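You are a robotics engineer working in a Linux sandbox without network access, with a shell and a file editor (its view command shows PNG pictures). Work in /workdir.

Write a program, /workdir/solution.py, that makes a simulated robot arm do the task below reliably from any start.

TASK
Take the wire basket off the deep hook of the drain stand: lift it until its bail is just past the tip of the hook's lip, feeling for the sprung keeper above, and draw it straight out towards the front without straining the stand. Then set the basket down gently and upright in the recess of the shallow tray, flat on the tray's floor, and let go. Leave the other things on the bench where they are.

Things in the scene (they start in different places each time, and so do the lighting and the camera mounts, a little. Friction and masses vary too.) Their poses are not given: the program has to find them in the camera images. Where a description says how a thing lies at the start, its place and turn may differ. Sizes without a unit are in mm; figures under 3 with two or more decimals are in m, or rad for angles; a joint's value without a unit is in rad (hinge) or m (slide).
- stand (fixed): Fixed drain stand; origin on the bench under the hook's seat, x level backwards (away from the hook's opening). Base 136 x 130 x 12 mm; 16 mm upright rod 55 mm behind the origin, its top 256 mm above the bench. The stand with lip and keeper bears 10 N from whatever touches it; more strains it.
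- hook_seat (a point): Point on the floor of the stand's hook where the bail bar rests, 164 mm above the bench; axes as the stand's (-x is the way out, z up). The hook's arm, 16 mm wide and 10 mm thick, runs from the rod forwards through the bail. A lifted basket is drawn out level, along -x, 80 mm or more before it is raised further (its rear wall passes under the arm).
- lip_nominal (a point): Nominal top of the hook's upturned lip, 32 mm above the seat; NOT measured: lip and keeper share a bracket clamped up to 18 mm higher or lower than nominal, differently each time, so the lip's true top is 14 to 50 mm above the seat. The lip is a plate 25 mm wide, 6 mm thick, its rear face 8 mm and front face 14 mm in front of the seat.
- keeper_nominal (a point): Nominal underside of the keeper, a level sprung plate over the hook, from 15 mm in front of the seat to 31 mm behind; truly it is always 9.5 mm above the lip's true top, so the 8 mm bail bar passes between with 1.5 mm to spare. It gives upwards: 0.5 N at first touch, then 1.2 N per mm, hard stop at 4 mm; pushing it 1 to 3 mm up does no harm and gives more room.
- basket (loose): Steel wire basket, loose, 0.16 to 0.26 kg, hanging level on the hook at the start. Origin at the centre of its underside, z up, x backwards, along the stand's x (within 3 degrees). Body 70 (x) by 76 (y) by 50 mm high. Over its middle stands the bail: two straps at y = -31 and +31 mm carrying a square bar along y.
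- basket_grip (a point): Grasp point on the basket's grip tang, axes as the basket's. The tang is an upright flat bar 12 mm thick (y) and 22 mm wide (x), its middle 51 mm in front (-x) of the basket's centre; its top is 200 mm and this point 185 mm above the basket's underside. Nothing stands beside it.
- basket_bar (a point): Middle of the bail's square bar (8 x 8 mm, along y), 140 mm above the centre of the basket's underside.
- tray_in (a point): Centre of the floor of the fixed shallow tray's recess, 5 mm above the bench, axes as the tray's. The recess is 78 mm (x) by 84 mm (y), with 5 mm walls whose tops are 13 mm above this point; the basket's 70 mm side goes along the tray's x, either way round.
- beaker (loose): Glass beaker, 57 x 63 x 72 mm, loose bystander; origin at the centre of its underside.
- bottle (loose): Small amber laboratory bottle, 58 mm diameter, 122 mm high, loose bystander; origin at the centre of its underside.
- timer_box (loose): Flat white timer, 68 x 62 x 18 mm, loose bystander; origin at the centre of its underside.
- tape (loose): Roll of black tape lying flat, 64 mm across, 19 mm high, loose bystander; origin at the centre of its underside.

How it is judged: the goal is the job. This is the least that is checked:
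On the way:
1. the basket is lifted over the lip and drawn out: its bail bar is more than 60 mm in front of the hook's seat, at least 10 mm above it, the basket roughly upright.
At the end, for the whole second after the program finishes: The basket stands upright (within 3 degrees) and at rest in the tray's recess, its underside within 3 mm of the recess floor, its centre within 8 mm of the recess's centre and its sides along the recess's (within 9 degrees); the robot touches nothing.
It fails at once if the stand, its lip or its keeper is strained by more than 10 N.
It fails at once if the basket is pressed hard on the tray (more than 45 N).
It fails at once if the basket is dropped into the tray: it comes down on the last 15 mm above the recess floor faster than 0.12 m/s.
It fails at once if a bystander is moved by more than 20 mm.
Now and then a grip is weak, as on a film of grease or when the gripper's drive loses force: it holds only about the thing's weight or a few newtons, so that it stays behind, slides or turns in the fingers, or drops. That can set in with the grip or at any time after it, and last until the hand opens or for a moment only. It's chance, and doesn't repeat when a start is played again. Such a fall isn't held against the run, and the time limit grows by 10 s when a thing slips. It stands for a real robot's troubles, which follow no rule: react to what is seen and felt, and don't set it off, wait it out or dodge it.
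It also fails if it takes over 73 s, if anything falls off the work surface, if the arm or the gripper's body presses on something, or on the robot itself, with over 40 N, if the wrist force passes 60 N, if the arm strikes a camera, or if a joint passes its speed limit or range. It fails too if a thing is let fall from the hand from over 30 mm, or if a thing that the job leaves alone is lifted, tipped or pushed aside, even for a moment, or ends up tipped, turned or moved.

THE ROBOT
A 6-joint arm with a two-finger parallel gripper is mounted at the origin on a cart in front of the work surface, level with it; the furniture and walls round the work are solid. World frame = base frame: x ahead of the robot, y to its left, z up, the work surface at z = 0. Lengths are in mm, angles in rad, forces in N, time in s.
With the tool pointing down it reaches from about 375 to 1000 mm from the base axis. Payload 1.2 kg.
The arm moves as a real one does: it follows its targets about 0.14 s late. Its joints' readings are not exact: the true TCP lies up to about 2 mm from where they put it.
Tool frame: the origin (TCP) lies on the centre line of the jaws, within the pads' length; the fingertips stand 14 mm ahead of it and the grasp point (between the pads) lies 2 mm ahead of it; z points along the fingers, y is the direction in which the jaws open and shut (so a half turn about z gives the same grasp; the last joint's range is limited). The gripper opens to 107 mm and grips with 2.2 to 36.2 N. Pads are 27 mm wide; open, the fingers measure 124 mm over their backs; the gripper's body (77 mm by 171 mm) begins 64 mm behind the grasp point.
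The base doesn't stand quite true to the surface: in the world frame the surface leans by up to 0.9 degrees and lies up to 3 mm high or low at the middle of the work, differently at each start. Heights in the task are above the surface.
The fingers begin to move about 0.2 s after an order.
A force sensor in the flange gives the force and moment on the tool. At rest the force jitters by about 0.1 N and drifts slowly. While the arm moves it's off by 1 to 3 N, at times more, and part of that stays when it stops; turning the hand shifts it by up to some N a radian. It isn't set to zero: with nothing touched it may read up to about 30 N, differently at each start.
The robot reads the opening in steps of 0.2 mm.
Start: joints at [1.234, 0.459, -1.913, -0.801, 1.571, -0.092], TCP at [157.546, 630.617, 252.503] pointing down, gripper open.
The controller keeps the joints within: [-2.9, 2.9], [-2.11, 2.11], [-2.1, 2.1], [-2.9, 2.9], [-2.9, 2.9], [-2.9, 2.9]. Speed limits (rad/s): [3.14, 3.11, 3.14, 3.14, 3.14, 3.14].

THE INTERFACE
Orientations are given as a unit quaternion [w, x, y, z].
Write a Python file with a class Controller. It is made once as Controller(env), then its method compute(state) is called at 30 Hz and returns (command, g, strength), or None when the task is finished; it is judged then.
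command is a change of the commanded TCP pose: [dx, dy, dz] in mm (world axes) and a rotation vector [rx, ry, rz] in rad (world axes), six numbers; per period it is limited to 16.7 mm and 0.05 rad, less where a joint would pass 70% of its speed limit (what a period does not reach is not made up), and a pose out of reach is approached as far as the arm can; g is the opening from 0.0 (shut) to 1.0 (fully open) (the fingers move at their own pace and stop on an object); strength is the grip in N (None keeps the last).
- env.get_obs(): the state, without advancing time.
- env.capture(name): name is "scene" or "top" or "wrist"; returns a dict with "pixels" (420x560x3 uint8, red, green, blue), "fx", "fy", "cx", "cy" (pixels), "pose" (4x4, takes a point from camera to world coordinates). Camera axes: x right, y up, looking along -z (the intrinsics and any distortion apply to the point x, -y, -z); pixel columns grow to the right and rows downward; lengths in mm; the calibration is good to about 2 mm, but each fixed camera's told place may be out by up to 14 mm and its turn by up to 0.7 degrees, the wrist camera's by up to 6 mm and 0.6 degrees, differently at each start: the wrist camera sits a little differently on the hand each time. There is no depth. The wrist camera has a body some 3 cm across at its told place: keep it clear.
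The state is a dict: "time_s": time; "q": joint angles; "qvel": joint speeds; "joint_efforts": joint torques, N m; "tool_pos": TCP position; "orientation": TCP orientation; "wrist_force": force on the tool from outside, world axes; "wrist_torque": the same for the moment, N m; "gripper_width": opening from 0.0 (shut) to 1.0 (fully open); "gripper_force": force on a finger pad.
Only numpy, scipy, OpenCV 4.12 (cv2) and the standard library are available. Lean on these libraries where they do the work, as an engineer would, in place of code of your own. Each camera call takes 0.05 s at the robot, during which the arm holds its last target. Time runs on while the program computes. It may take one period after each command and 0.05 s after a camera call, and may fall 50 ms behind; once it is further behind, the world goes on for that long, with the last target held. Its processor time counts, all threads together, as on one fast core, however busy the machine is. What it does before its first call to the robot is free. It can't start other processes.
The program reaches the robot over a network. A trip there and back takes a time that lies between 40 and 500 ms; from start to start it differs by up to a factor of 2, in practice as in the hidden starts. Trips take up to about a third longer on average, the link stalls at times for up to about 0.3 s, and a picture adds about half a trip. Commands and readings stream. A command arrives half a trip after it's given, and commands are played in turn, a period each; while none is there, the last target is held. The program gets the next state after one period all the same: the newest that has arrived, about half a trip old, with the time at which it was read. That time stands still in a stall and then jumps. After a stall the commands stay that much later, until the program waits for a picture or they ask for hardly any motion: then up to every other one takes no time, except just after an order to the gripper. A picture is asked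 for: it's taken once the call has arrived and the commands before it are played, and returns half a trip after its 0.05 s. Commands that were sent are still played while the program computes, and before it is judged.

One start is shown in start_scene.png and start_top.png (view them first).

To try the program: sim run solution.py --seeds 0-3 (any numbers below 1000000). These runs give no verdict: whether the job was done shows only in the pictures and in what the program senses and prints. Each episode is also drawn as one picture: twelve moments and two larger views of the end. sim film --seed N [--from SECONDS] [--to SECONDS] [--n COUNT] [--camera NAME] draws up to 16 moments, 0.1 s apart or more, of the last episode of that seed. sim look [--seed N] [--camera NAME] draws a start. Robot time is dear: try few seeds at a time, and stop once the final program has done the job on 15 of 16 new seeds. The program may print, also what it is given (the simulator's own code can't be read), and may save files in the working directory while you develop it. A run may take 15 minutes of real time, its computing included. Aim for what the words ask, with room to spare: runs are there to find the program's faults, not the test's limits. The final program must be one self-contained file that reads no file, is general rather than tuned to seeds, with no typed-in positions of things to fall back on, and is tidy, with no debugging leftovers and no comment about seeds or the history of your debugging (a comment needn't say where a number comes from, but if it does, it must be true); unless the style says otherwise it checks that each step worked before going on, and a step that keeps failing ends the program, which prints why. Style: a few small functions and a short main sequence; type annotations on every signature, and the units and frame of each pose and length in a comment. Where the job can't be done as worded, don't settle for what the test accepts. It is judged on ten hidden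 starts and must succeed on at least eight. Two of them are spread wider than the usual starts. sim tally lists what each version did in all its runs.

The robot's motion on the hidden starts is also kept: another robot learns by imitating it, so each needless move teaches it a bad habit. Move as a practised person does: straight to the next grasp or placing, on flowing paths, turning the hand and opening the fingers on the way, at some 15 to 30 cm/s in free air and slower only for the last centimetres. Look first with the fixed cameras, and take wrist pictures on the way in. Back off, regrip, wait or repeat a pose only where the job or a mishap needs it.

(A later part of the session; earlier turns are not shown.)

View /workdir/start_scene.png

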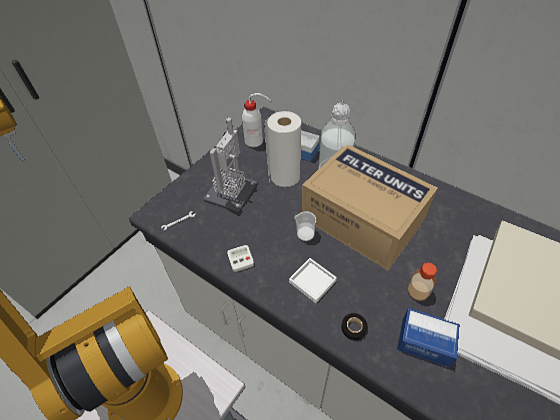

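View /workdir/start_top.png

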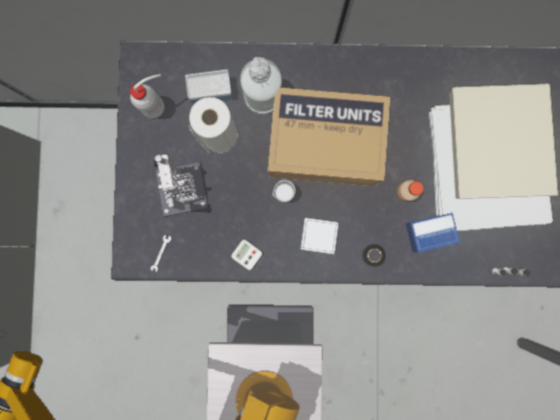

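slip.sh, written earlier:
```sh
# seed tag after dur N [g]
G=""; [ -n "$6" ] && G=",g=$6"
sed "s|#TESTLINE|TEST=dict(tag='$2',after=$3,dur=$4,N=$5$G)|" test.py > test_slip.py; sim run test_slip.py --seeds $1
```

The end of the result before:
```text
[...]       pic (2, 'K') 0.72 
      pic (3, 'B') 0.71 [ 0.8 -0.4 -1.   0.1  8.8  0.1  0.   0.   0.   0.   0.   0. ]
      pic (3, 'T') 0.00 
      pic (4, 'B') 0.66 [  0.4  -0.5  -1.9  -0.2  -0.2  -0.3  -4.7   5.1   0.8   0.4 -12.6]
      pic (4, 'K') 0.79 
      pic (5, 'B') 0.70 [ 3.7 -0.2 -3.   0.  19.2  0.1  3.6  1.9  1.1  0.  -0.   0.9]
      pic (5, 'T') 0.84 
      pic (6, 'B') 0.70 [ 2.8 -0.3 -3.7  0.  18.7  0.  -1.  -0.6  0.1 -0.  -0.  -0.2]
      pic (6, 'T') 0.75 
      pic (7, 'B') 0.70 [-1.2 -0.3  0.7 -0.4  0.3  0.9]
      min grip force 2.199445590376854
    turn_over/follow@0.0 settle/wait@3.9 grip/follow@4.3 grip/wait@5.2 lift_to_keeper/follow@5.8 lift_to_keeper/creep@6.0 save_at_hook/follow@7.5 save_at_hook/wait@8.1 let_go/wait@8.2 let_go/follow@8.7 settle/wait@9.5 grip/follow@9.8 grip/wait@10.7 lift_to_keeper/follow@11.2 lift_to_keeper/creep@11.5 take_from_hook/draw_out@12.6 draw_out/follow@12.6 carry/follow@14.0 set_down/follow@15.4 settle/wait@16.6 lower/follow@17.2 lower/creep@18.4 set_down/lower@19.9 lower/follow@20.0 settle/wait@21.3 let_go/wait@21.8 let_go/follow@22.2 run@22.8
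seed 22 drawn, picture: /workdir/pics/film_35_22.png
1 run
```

```bash
cd /workdir && sed -n 280,630p solution.py
```

View /workdir/pics/film_35_22.png

```text
# ---------------------------------------------------------------- first look, from above

# How things look from above: level patches (x0, x1, y0, y1, z in mm, body frame; brightness), lowest first.
STAND_LOOK = [(-64, 72, -65, 65, 12, 0.25), *[(x - 6, x + 6, y - 6, y + 6, 14, 1) for x, y in SCREWS],
              (-35, 35, -38, 38, 35, 0.55), (-35, 35, -38, 38, 78, 0.75), (-29, 29, -32, 32, 78, 0.5),
              (-4, 4, -33, 33, 172, 0.9), (-14, 70, -12, 12, 180, 0.6), (48, 62, 14, 28, 205, -0.3),
              (-15, 70, -13, 13, 220, 1.1), (-62, -40, -6, 6, 228, 0.9)]
TRAY_LOOK = [(-45.5, 45.5, -45.5, 45.5, 15, 1)]


def sharpen(image: Array) -> Array:
    """Stress the detail, so that a plain bright blob does not pass for anything bright."""
    return image - 0.85 * cv2.blur(image, (13, 13), borderType=cv2.BORDER_CONSTANT)


def match_look(top: Photo, image: Array, look: Sequence[tuple], near: Sequence[float], yaws: Array,
               reach: int) -> tuple[float, ...]:
    """Best (match, x, y, yaw) of a look within `reach` pixels of the bench point `near` (world mm, rad)."""
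    corners = [(x, y, z) for x0, x1, y0, y1, z, _ in look for x, y in ((x0, y0), (x1, y0), (x1, y1), (x0, y1))]
    centre, hits = top.project(apply(inv(top.pose), [(*near, 0)]))[0], []
    for yaw in yaws:
        pixels = top.project(apply(inv(top.pose) @ pose((*near, 0), (0, 0, yaw)), corners))
        low, high = pixels.min(axis=0).astype(int) - 4, pixels.max(axis=0).astype(int) + 6
        drawing = np.zeros((high - low)[::-1] * 3, np.float32)
        for quad, patch in zip(((pixels - low) * 3 + 1.5).reshape(-1, 4, 2), look):
            cv2.fillConvexPoly(drawing, quad.astype(np.int32), patch[5])
        template = sharpen(cv2.GaussianBlur(drawing, (0, 0), 3)[1::3, 1::3])
        window = cv2.getRectSubPix(image, tuple(map(int, high - low + 2 * reach)), tuple((low + high - 1) / 2))
        _, score, _, where = cv2.minMaxLoc(cv2.matchTemplate(window, template, cv2.TM_CCOEFF_NORMED))
        hits.append((score, *top.on_bench(centre + where - reach)[:2], yaw))
    return max(hits)


def find_look(top: Photo, image: Array, look: Sequence[tuple], least: float, name: str) -> Pose:
    """Pose (world, on z = 0) of a thing anywhere in front of the robot, headed within 0.8 rad of world x."""
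    tiles = itertools.product(range(400, 801, 200), range(-500, 501, 200))  # world mm
    rough = sorted(match_look(top, image, look, tile, span(0.6, 0.2), 38) for tile in tiles)
    score, x, y, yaw = max(match_look(top, image, look, hit[1:3], span(0.8, 0.1), 6) for hit in rough[-5:])
    if score < least:
        raise Failure(f"the {name} is not to be seen from above (match {score:.2f})")
    return pose((x, y, 0), (0, 0, yaw))


def survey(top: Photo) -> tuple[Pose, Pose]:
    """Rough poses (world) of the stand and of the tray's recess, x axes away from the robot."""
    unshadowed = np.log(np.maximum(top.grey, 0.8 * np.percentile(top.grey[::4, ::4], 30)))
    image = sharpen(cv2.morphologyEx(unshadowed, cv2.MORPH_TOPHAT, np.ones((61, 61), np.uint8)))
    stand = find_look(top, image, STAND_LOOK, 0.43, "stand")
    square = find_look(top, image, TRAY_LOOK, 0.68, "tray") @ pose((0, 0, TRAY_FLOOR))

    def layout(x: Array) -> list:  # x, y, yaw, stretch along x and along y
        stretch = np.diag([1 + x[3], 1 + x[4], 1, 1])
        return [(TRAY, inv(top.pose) @ square @ pose((x[0], x[1], 0), (0, 0, x[2])) @ stretch)]

    x = refine([Edges(top, layout, np.zeros(5))], np.zeros(5), np.array([10, 10, 0.2, 0.1, 0.1]), (3, 3, 2))
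    tray = square @ pose((x[0], x[1], 0), (0, 0, x[2]))
    if 88 * (1 + x[3]) > 94 * (1 + x[4]):  # the tray's x is its short side
        tray = tray @ pose(rotvec=(0, 0, np.copysign(np.pi / 2, np.arctan2(tray[1, 3], tray[0, 3]) - yaw_of(tray))))
    return stand, tray


# ---------------------------------------------------------------- close looks, from the wrist

@dataclass
class Hook:
    """The stand with the basket on it."""
    stand: Pose  # world
    basket: Pose  # world
    lip: Optional[float]  # mm, top of the lip above the seat; None if it could not be made out


class WristCamera:
    """The wrist camera; its true place on the hand is worked out from the finger pads and the things it sees.

    Each fit's first six parameters are the true camera's offset (mm, rad) in the told camera's frame."""

    SPREAD = np.array([3, 3, 3, 0.005, 0.005, 0.005])

    def __init__(self, env: Any, hand: Pose) -> None:
        """`hand` is the TCP pose (world) of the arm at rest, gripper open."""
        self.env = env
        photo = Photo(env.capture("wrist"), pads=True)
        self.mount = inv(hand) @ photo.pose  # camera in the tool frame, as told
        self.pads = Edges(photo, lambda x: [(PADS, inv(self.mount @ nudge(x)))], np.zeros(6))
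        x = search(self.pads, np.zeros(6), {0: span(8, 1), 1: span(8, 1), 2: span(8, 2)}, 2)
        self.error = refine([self.pads], x, self.SPREAD, (6, 4, 3))

    def shoot(self, gap: float) -> tuple[Photo, Pose, Callable[[Array, list], list]]:
        """A new photo, the TCP pose (world) it was taken at, and a function that puts world things in its view."""
        photo = Photo(self.env.capture("wrist"))
        hand = photo.pose @ inv(self.mount)
        own = [(fingers(gap), hand)]

        def in_view(x: Array, things: list) -> list:
            view = inv(photo.pose @ nudge(x))
            return [(shape, view @ frame) for shape, frame in things + own]

        return photo, hand, in_view

    def see_hook(self, guess: Pose) -> Optional[Hook]:
        """Stand, basket and lip, from a guess of the stand's pose (world); None if no basket hangs there."""
        photo, _, in_view = self.shoot(FULL_GAP)

        def unpack(x: Array) -> Hook:  # camera (6), stand (6), bail bar on the seat (x, y, pitch, yaw), lip
            stand = guess @ nudge(x[6:])
            bar = stand @ pose((x[12], x[13], HANG + BAR), (0, x[14], x[15]))
            return Hook(stand, bar @ pose((0, 0, -BAR)), 32 + x[16])

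        def layout(x: Array) -> list:
            hook = unpack(x)
            bracket = hook.stand @ pose((0, 0, SEAT + hook.lip))
            return in_view(x, [(STAND, hook.stand), (BASKET, hook.basket), (BRACKET, bracket)])

        x, both = np.r_[self.error, np.zeros(11)], [STAND, BASKET]
        spread = np.r_[self.SPREAD, 30, 30, 4, 0.008, 0.008, 0.2, 2, 8, 0.01, 0.03, 20]
        for shapes, grid, blur in ((both, {6: span(33, 3), 7: span(33, 3), 8: span(5, 5), 11: span(0.1, 0.05)}, 2.5),
                                   (both, {6: span(6, 1.5), 7: span(6, 1.5), 8: span(3, 3), 11: span(0.05, 0.025)}, 1.3),
                                   ([STAND], {6: span(4, 1), 7: span(12, 1), 11: span(0.06, 0.015)}, 1.2),
                                   ([BASKET], {12: span(6, 1), 13: span(16, 1), 15: span(0.08, 0.02)}, 1.2)):
            x = search(Edges(photo, layout, x, shapes), x, grid, blur)
        x = refine([self.pads, Edges(photo, layout, x, both)], x, spread, (4, 2.5))
        x = search(Edges(photo, layout, x, both), x, {6: span(3, 0.5), 8: span(4, 1), 12: span(2, 1)}, 0.8)
        x = search(Edges(photo, layout, x, [BRACKET]), x, {16: span(20, 0.5)}, 0.9)
        x = refine([self.pads, Edges(photo, layout, x)], x, spread, (2.5, 1.5))
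        if support(photo, layout, x, BASKET) < SEEN:
            return None
        self.error, hook = x[:6], unpack(x)
        return hook if support(photo, layout, x, BRACKET) > SEEN else Hook(hook.stand, hook.basket, None)

    def see_load(self, grasp: Pose, tray: Pose) -> tuple[Optional[Pose], Optional[Pose]]:
        """The held basket (tool frame) and the tray (world), each None if not seen.

        `grasp` is the TCP pose in the basket's frame as it was gripped, `tray` a guess (world)."""
        photo, hand, in_view = self.shoot(TANG)

        def unpack(x: Array) -> tuple[Pose, Pose]:  # camera (6), basket's slip about the grip (6), tray (6)
            return inv(grasp) @ pose(GRIP, x[9:12]) @ pose(x[6:9] - GRIP), tray @ nudge(x[12:])

        def layout(x: Array) -> list:
            held, recess = unpack(x)
            return in_view(x, [(BASKET, hand @ held), (TRAY, recess)])

        spread, fits = np.r_[self.SPREAD, 4, 0.5, 10, 0.004, 0.2, 0.01, 20, 20, 2, 0.006, 0.006, 0.1], []
        for pitch in 0.0, 0.15, 0.3, 0.45:  # a weak grip lets the basket swing in under the fingers
            x = np.r_[self.error, 0, 0, 0, 0, pitch, np.zeros(7)]
            grid = {6: span(9, 3), 8: span(18, 3) - 12, 10: span(0.08, 0.01)}
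            x = search(Edges(photo, layout, x, [BASKET]), x, grid, 1.5)
            x = refine([self.pads, Edges(photo, layout, x, [BASKET])], x, spread)
            fits.append((support(photo, layout, x, BASKET), x))
            if fits[-1][0] > SURE:
                break
        x = max(fits, key=lambda fit: fit[0])[1]
        grid = {6: span(6, 1), 8: span(6, 1.5), 10: span(0.06, 0.005)}
        x = search(Edges(photo, layout, x, [BASKET]), x, grid, 0.8)
        for reach, step in (24, 2), (4, 1):
            grid = {12: span(reach, step), 13: span(reach, step), 17: span(0.04, 0.02)}
            x = search(Edges(photo, layout, x, [TRAY]), x, grid, 1.2 * step, bright=True)
        x = refine([self.pads, Edges(photo, layout, x)], x, spread, (3, 2, 1.5))
        held, recess = unpack(x)
        return (held if support(photo, layout, x, BASKET) > SEEN else None,
                recess if support(photo, layout, x, TRAY) > SEEN else None)

    def see_standing(self, guesses: Sequence[Pose], doubt: float, gap: float) -> Optional[Pose]:
        """Pose (world) of the loose basket, within `doubt` mm of one of the guesses (world); None if not seen."""
        photo, _, in_view = self.shoot(gap)
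        spread, best = np.r_[self.SPREAD, 40, 40, 6, 0.08, 0.08, 0.2], (SEEN, None)
        for guess in guesses:
            def layout(x: Array) -> list:
                return in_view(x, [(BASKET, guess @ nudge(x[6:]))])

            x = np.r_[self.error, np.zeros(6)]
            x = search(Edges(photo, layout, x), x, {6: span(doubt, 3), 7: span(doubt, 3), 11: span(0.1, 0.1)}, 2.5)
            x = refine([self.pads, Edges(photo, layout, x)], x, spread, (6, 3))
            if len(guesses) > 1 and support(photo, layout, x, BASKET) < 0.6 * SEEN:
                continue
            for half, blur in (0.16, 1.1), (0.06, 0.8):
                grid = {6: span(8, 1), 8: span(9, 1.5), 10: span(half, half / 12)}
                x = search(Edges(photo, layout, x), x, grid, blur)
                x = refine([self.pads, Edges(photo, layout, x)], x, spread, (2.5, 1.5))
            best = max(best, (support(photo, layout, x, BASKET), guess @ nudge(x[6:])), key=lambda fit: fit[0])
            if best[0] > SURE:
                break
        return best[1]


# ---------------------------------------------------------------- the arm

def joints_for(hand: Pose) -> Array:
    """Joint angles (rad) for a TCP pose (world) with the wrist turned over, that is joint 5 negative."""
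    wrist = hand[:3, 3] - TOOL * hand[:3, 2]
    reach = np.hypot(*wrist[:2])
    q1 = np.arctan2(wrist[1], wrist[0]) - np.arcsin(SIDE_STEP / reach)
    in_plane = Rotation.from_euler("z", -q1) * Rotation.from_matrix(hand[:3, :3]) * FLANGE.inv()
    pitch, swing, roll = in_plane.as_euler("YZX")
    pitch = (pitch + np.pi) % (2 * np.pi)
    out = np.sqrt(reach ** 2 - SIDE_STEP ** 2) - WRIST_LINK * np.sin(pitch)
    up = wrist[2] - WRIST_LINK * np.cos(pitch) - SHOULDER
    elbow = np.arccos(np.clip((out ** 2 + up ** 2 - UPPER_ARM ** 2 - FOREARM ** 2) / (2 * UPPER_ARM * FOREARM), -1, 1))
    q2 = np.arctan2(out, up) - np.arctan2(FOREARM * np.sin(elbow), UPPER_ARM + FOREARM * np.cos(elbow))
    return np.array([q1, q2, -elbow, pitch - q2 - elbow, -swing - np.pi / 2, roll % (2 * np.pi) - np.pi])


def joint_room(hand: Pose) -> float:
    """How far (rad) a TCP pose (world) keeps from the joint limits, a stretched elbow and a straight wrist."""
    q = joints_for(hand)
    return float(min(*(JOINT_LIMITS - np.abs(q)), -q[2] - 0.2, -q[4] - 0.3))


def bezier(controls: Sequence[Array], s: float) -> Array:
    """Point at s (0 to 1) on the curve that the control points span."""
    points = np.array(controls, float)
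    while len(points) > 1:
        points = points[:-1] * (1 - s) + points[1:] * s
    return points[0]


class Arm:
    """Streams commands, one per period, and keeps the readings."""

    def __init__(self, state: dict) -> None:
        self.state, self.history = state, [state]
        self.target = self.hand()  # commanded TCP pose, world
        self.gap, self.strength = FULL_GAP, FIRM  # commanded: mm, N

    def read(self, state: dict) -> None:
        if state["time_s"] > self.state["time_s"]:
            self.state = state
            self.history.append(state)

    def hand(self) -> Pose:
        """TCP pose (world) as last read."""
        turn = Rotation.from_quat(self.state["orientation"], scalar_first=True)
        return pose(self.state["tool_pos"], turn.as_rotvec())

    def width(self) -> float:
        """Gap between the pads (mm) as last read."""
        return self.state["gripper_width"] * FULL_GAP

    def mean(self, key: str, count: int) -> Array:
        """Mean of the last readings."""
        return np.mean([state[key] for state in self.history[-count:]], axis=0)

    def moment(self, count: int) -> float:
        """Wrist moment (N m) about the jaws' axis, far quieter than the force while the arm moves."""
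        return float(self.mean("wrist_torque", count) @ self.hand()[:3, 1])

    def order(self, goal: Pose) -> Command:
        """The command that takes the commanded TCP pose to `goal` (world)."""
        change = np.r_[goal[:3, 3] - self.target[:3, 3], turn_between(self.target, goal)]
        self.target = goal
        return change, self.gap / FULL_GAP, self.strength

    def wait(self, done: Callable[[], bool], seconds: float) -> Steps:
        """Hold still until `done`; False if that takes longer than `seconds`."""
        for _ in range(round(seconds / PERIOD)):
            yield self.order(self.target)
            if done():
                return True
        return False

    def settle(self) -> Steps:
        """Let the arm come to rest, and take its pose as the commanded one."""
        since = self.state["time_s"]
        yield from self.wait(lambda: self.state["time_s"] > since and np.abs(self.state["qvel"]).max() < 0.015, 2)
        self.target = self.hand()

    def follow(self, path: Callable[[float], Pose], speed: float, first: float = 0, last: float = 0,
               stop: Callable[[], bool] = lambda: False) -> Steps:
        """Run through the TCP poses (world) path(0..1) at `speed`, entering at `first` and leaving at `last` (mm/s).

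        True if `stop` ended it."""
        knots = np.linspace(0, 1, 25)
        poses = np.array([path(s) for s in knots])
        turns = Rotation.from_matrix(poses[1:, :3, :3] @ poses[:-1, :3, :3].transpose(0, 2, 1)).magnitude()
        lengths = np.maximum(np.linalg.norm(np.diff(poses[:, :3, 3], axis=0), axis=1), turns * speed / TURN_RATE)
        marks, done, now = np.r_[0, np.cumsum(lengths)], 0.0, first
        while done < marks[-1]:
            if stop():
                return True
            now = min(speed, now + ACCEL * PERIOD, np.sqrt(last ** 2 + 1.6 * ACCEL * (marks[-1] - done)))
            done += now * PERIOD
            yield self.order(path(np.interp(done, marks, knots)))
        return False

    def glide(self, goal: Pose, speed: float, via: Sequence[Array] = (), **options: Any) -> Steps:
        """Move to a TCP pose (world) on a curve bent towards the `via` points (world mm), turning on the way."""
        start = self.target
        turn = turn_between(start, goal)

        def path(s: float) -> Pose:
            out = pose(rotvec=turn * s * s * (3 - 2 * s)) @ start
            out[:3, 3] = bezier([start[:3, 3], *via, goal[:3, 3]], s)
            return out

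        return self.follow(path, speed, **options)

    def creep(self, goal: Pose, speed: float, lead: float, stop: Callable[[], bool]) -> Steps:
        """Feel straight towards a TCP pose (world), the command at most `lead` mm ahead of the last reading.

        True if `stop` ended it."""
        way = goal[:3, 3] - self.target[:3, 3]
        left = np.linalg.norm(way)
        way = way / max(left, 1e-9)
        for _ in range(round((2 * left / speed + 2) / PERIOD)):
            ahead = (self.target[:3, 3] - self.state["tool_pos"]) @ way
            if stop():
                return True
            if left <= 0 and ahead < lead / 2:
                break
            step = float(np.clip(lead - ahead, 0, min(speed * PERIOD, left)))
            left -= step
            yield self.order(pose(way * step) @ self.target)
        return False

    def turn_over(self, goal: Pose) -> Steps:
        """Swing to a TCP pose (world) while joint 5 passes through zero.

        As the arm starts, its elbow limit keeps a downward tool some 590 mm from the base axis at the
        tang's height; with the wrist turned over it reaches both the stand and the tray."""
        start = self.target[:3, 3]
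        bearing = (start + goal[:3, 3])[:2]
        middle = np.r_[650 * bearing / np.linalg.norm(bearing), 420]  # world mm; keeps the elbow off its limit
        first, last = (np.array([q[1] - q[2] + q[3], q[4], q[5]]) for q in (self.state["q"], joints_for(goal)))
        change = last - first

        def path(s: float) -> Pose:
            point, (pitch, q5, q6) = bezier([start, middle, goal[:3, 3]], s), first + change * s
            pitch -= 0.6 * q5 * np.exp(-(q5 / 0.55) ** 2) * change[0] / change[1]  # slow where joints 4 and 6 align
            q1 = np.arctan2(point[1], point[0]) - np.arcsin((SIDE_STEP - TOOL * np.cos(q5)) / np.hypot(*point[:2]))
            turn = Rotation.from_euler("z", q1) * Rotation.from_euler("YZX", [pitch, q5 - np.pi / 2, q6]) * FLANGE
            return pose(point, turn.as_rotvec())

        yield from self.follow(path, FAST)
        if self.state["q"][4] > 0:
            raise Failure("the wrist did not turn over")


# ---------------------------------------------------------------- the job

def choose_grasp(baskets: Sequence[Pose]) -> Pose:
    """TCP pose in the basket's frame with which the arm takes the basket through all these poses (world).

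    The camera is in front, and the fingers lean towards the basket by as near 0.35 rad as the joints allow."""
    grasps = [pose(GRIP, (0, np.pi - lean, 0)) for lean in (0.35, 0.28, 0.42, 0.2, 0.5, 0.12, 0.6, 0.05, 0.0)]
    rooms = [min(0.08, *(joint_room(basket @ grasp) for basket in baskets)) for grasp in grasps]
    if max(rooms) < -0.05:
        raise Failure("the basket or the tray is out of reach")
    return grasps[int(np.argmax(rooms))]


class Job:
```

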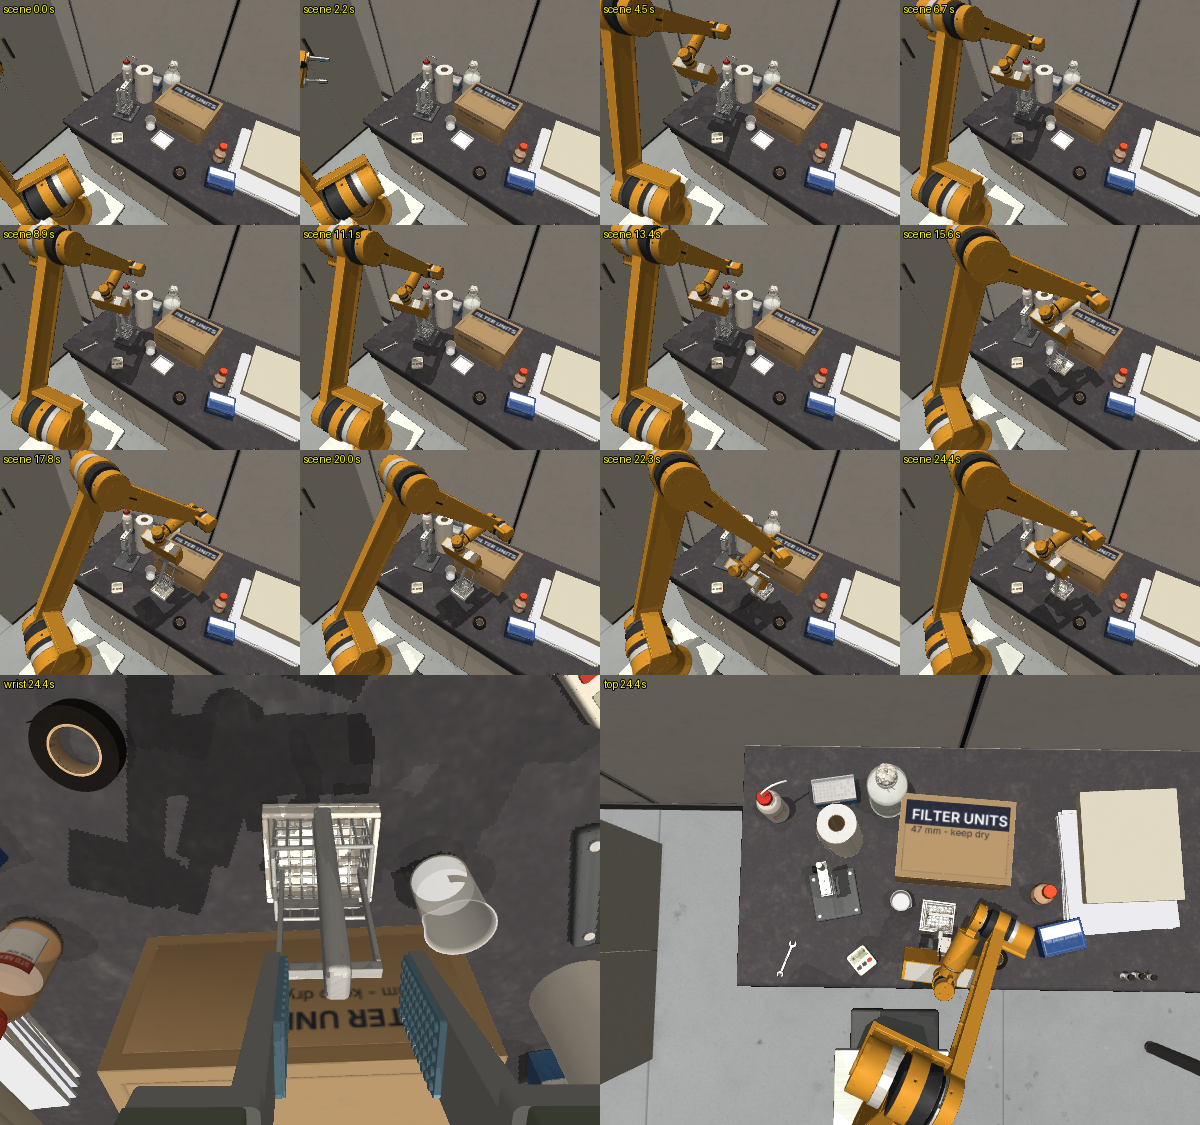

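```bash
cd /workdir && sh slip.sh 24 carry/follow 0.4 99 2.2
```

```bash
cd /workdir && awk 'length>120{print FILENAME": "FNR": "length}' solution.py; python3 -m pyflakes solution.py 2>&1 | head; grep -n -i -E "seed|debug|todo|open\(" solution.py; python3 - <<'E'
import ast,re
src=open('solution.py').read(); t=ast.parse(src)
for n in ast.walk(t):
    if isinstance(n,ast.FunctionDef):
        if n.returns is None or any(a.annotation is None and a.arg!='self' for a in n.args.args): print('unannot',n.name)
        if len(re.findall(r'\b'+n.name+r'\b',src))<2: print('unused',n.name)
for n in t.body:
    if isinstance(n,ast.Assign):
        for m in ast.walk(n.targets[0]):
            if isinstance(m,ast.Name) and len(re.findall(r'\b'+m.id+r'\b',src))<2: print('unused',m.id)
E
wc -l solution.py
```

```text
seed 24: ran (30.54 s, 0.42 s of it while the program computed)
  peaks (forces smoothed over 0.04 s; joint_speed as a share of its limit): {'wrist_N': 5.6, 'joint_speed': 0.5}
  printed:
    The basket slipped at the hook.
    The basket slipped at the hook.
    Done: the basket stands in the tray.
    94287926 lean 0.35 stand [570.4 232.    4.8] tray [ 409.5 -163.1    3. ] maxq3 2.09 maxq4 2.35
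      pic (2, 'B') 0.71 [ 10.6 -19.2   0.3   0.5  -0.2   0.8   0.8  -0.4  -0.2  -2.4  14. ]
      pic (2, 'K') 0.65 
      pic (3, 'B') 0.67 [-5.3  0.  -6.2 -0.1  4.5  0.   0.   0.   0.   0.   0.   0. ]
      pic (3, 'T') 0.00 
      pic (4, 'B') 0.74 [-1.9  0.1  5.8 -0.1  0.4  0.   0.2 -0.4  0.2 -2.   8.2]
      pic (4, 'K') 0.72 
      pic (5, 'B') 0.71 [ 5.3 -0.4 -2.5 -0.  12.6  0.4  0.   0.   0.   0.   0.   0. ]
      pic (5, 'T') 0.00 
      pic (6, 'B') 0.65 [ 0.1  0.2 -1.2  0.1 -0.1  0.1 -2.5 -0.4  0.  -1.3  9.4]
      pic (6, 'K') 0.73 
      pic (7, 'B') 0.80 [ 1.  -0.3 -8.7 -0.  21.6  0.2  0.1  1.5 -2.3 -0.   0.  -0.1]
      pic (7, 'T') 0.82 
      pic (8, 'B') 0.80 [ 1.1 -0.4 -8.7 -0.  21.7  0.5 -2.5 -0.6 -0.8 -0.   0.  -0.1]
      pic (8, 'T') 0.69 
      pic (9, 'B') 0.72 [-3.1 -0.1  1.6  0.1 -1.2 -0.8]
      min grip force 2.1988290175795555
    turn_over/follow@0.0 settle/wait@3.8 grip/follow@4.2 grip/wait@5.2 lift_to_keeper/follow@5.8 save_at_hook/follow@6.3 save_at_hook/wait@7.3 let_go/wait@7.5 let_go/follow@7.9 settle/wait@8.8 grip/follow@9.1 grip/wait@9.9 lift_to_keeper/follow@10.5 save_at_hook/follow@11.1 save_at_hook/wait@12.1 let_go/wait@12.3 let_go/follow@12.7 settle/wait@13.5 grip/follow@13.9 grip/wait@14.7 lift_to_keeper/follow@15.3 lift_to_keeper/creep@15.9 take_from_hook/draw_out@17.7 draw_out/follow@17.7 carry/follow@19.1 set_down/follow@20.9 settle/wait@22.3 lower/follow@22.9 lower/creep@24.1 set_down/lower@25.9 lower/follow@25.9 settle/wait@27.5 let_go/wait@27.9 let_go/follow@28.3 run@28.9
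seed 24 drawn, picture: /workdir/pics/film_36_24.png
1 run
```

```text
solution.py: 396: 121
solution.py: 709: 122
unused compute
913 solution.py
```

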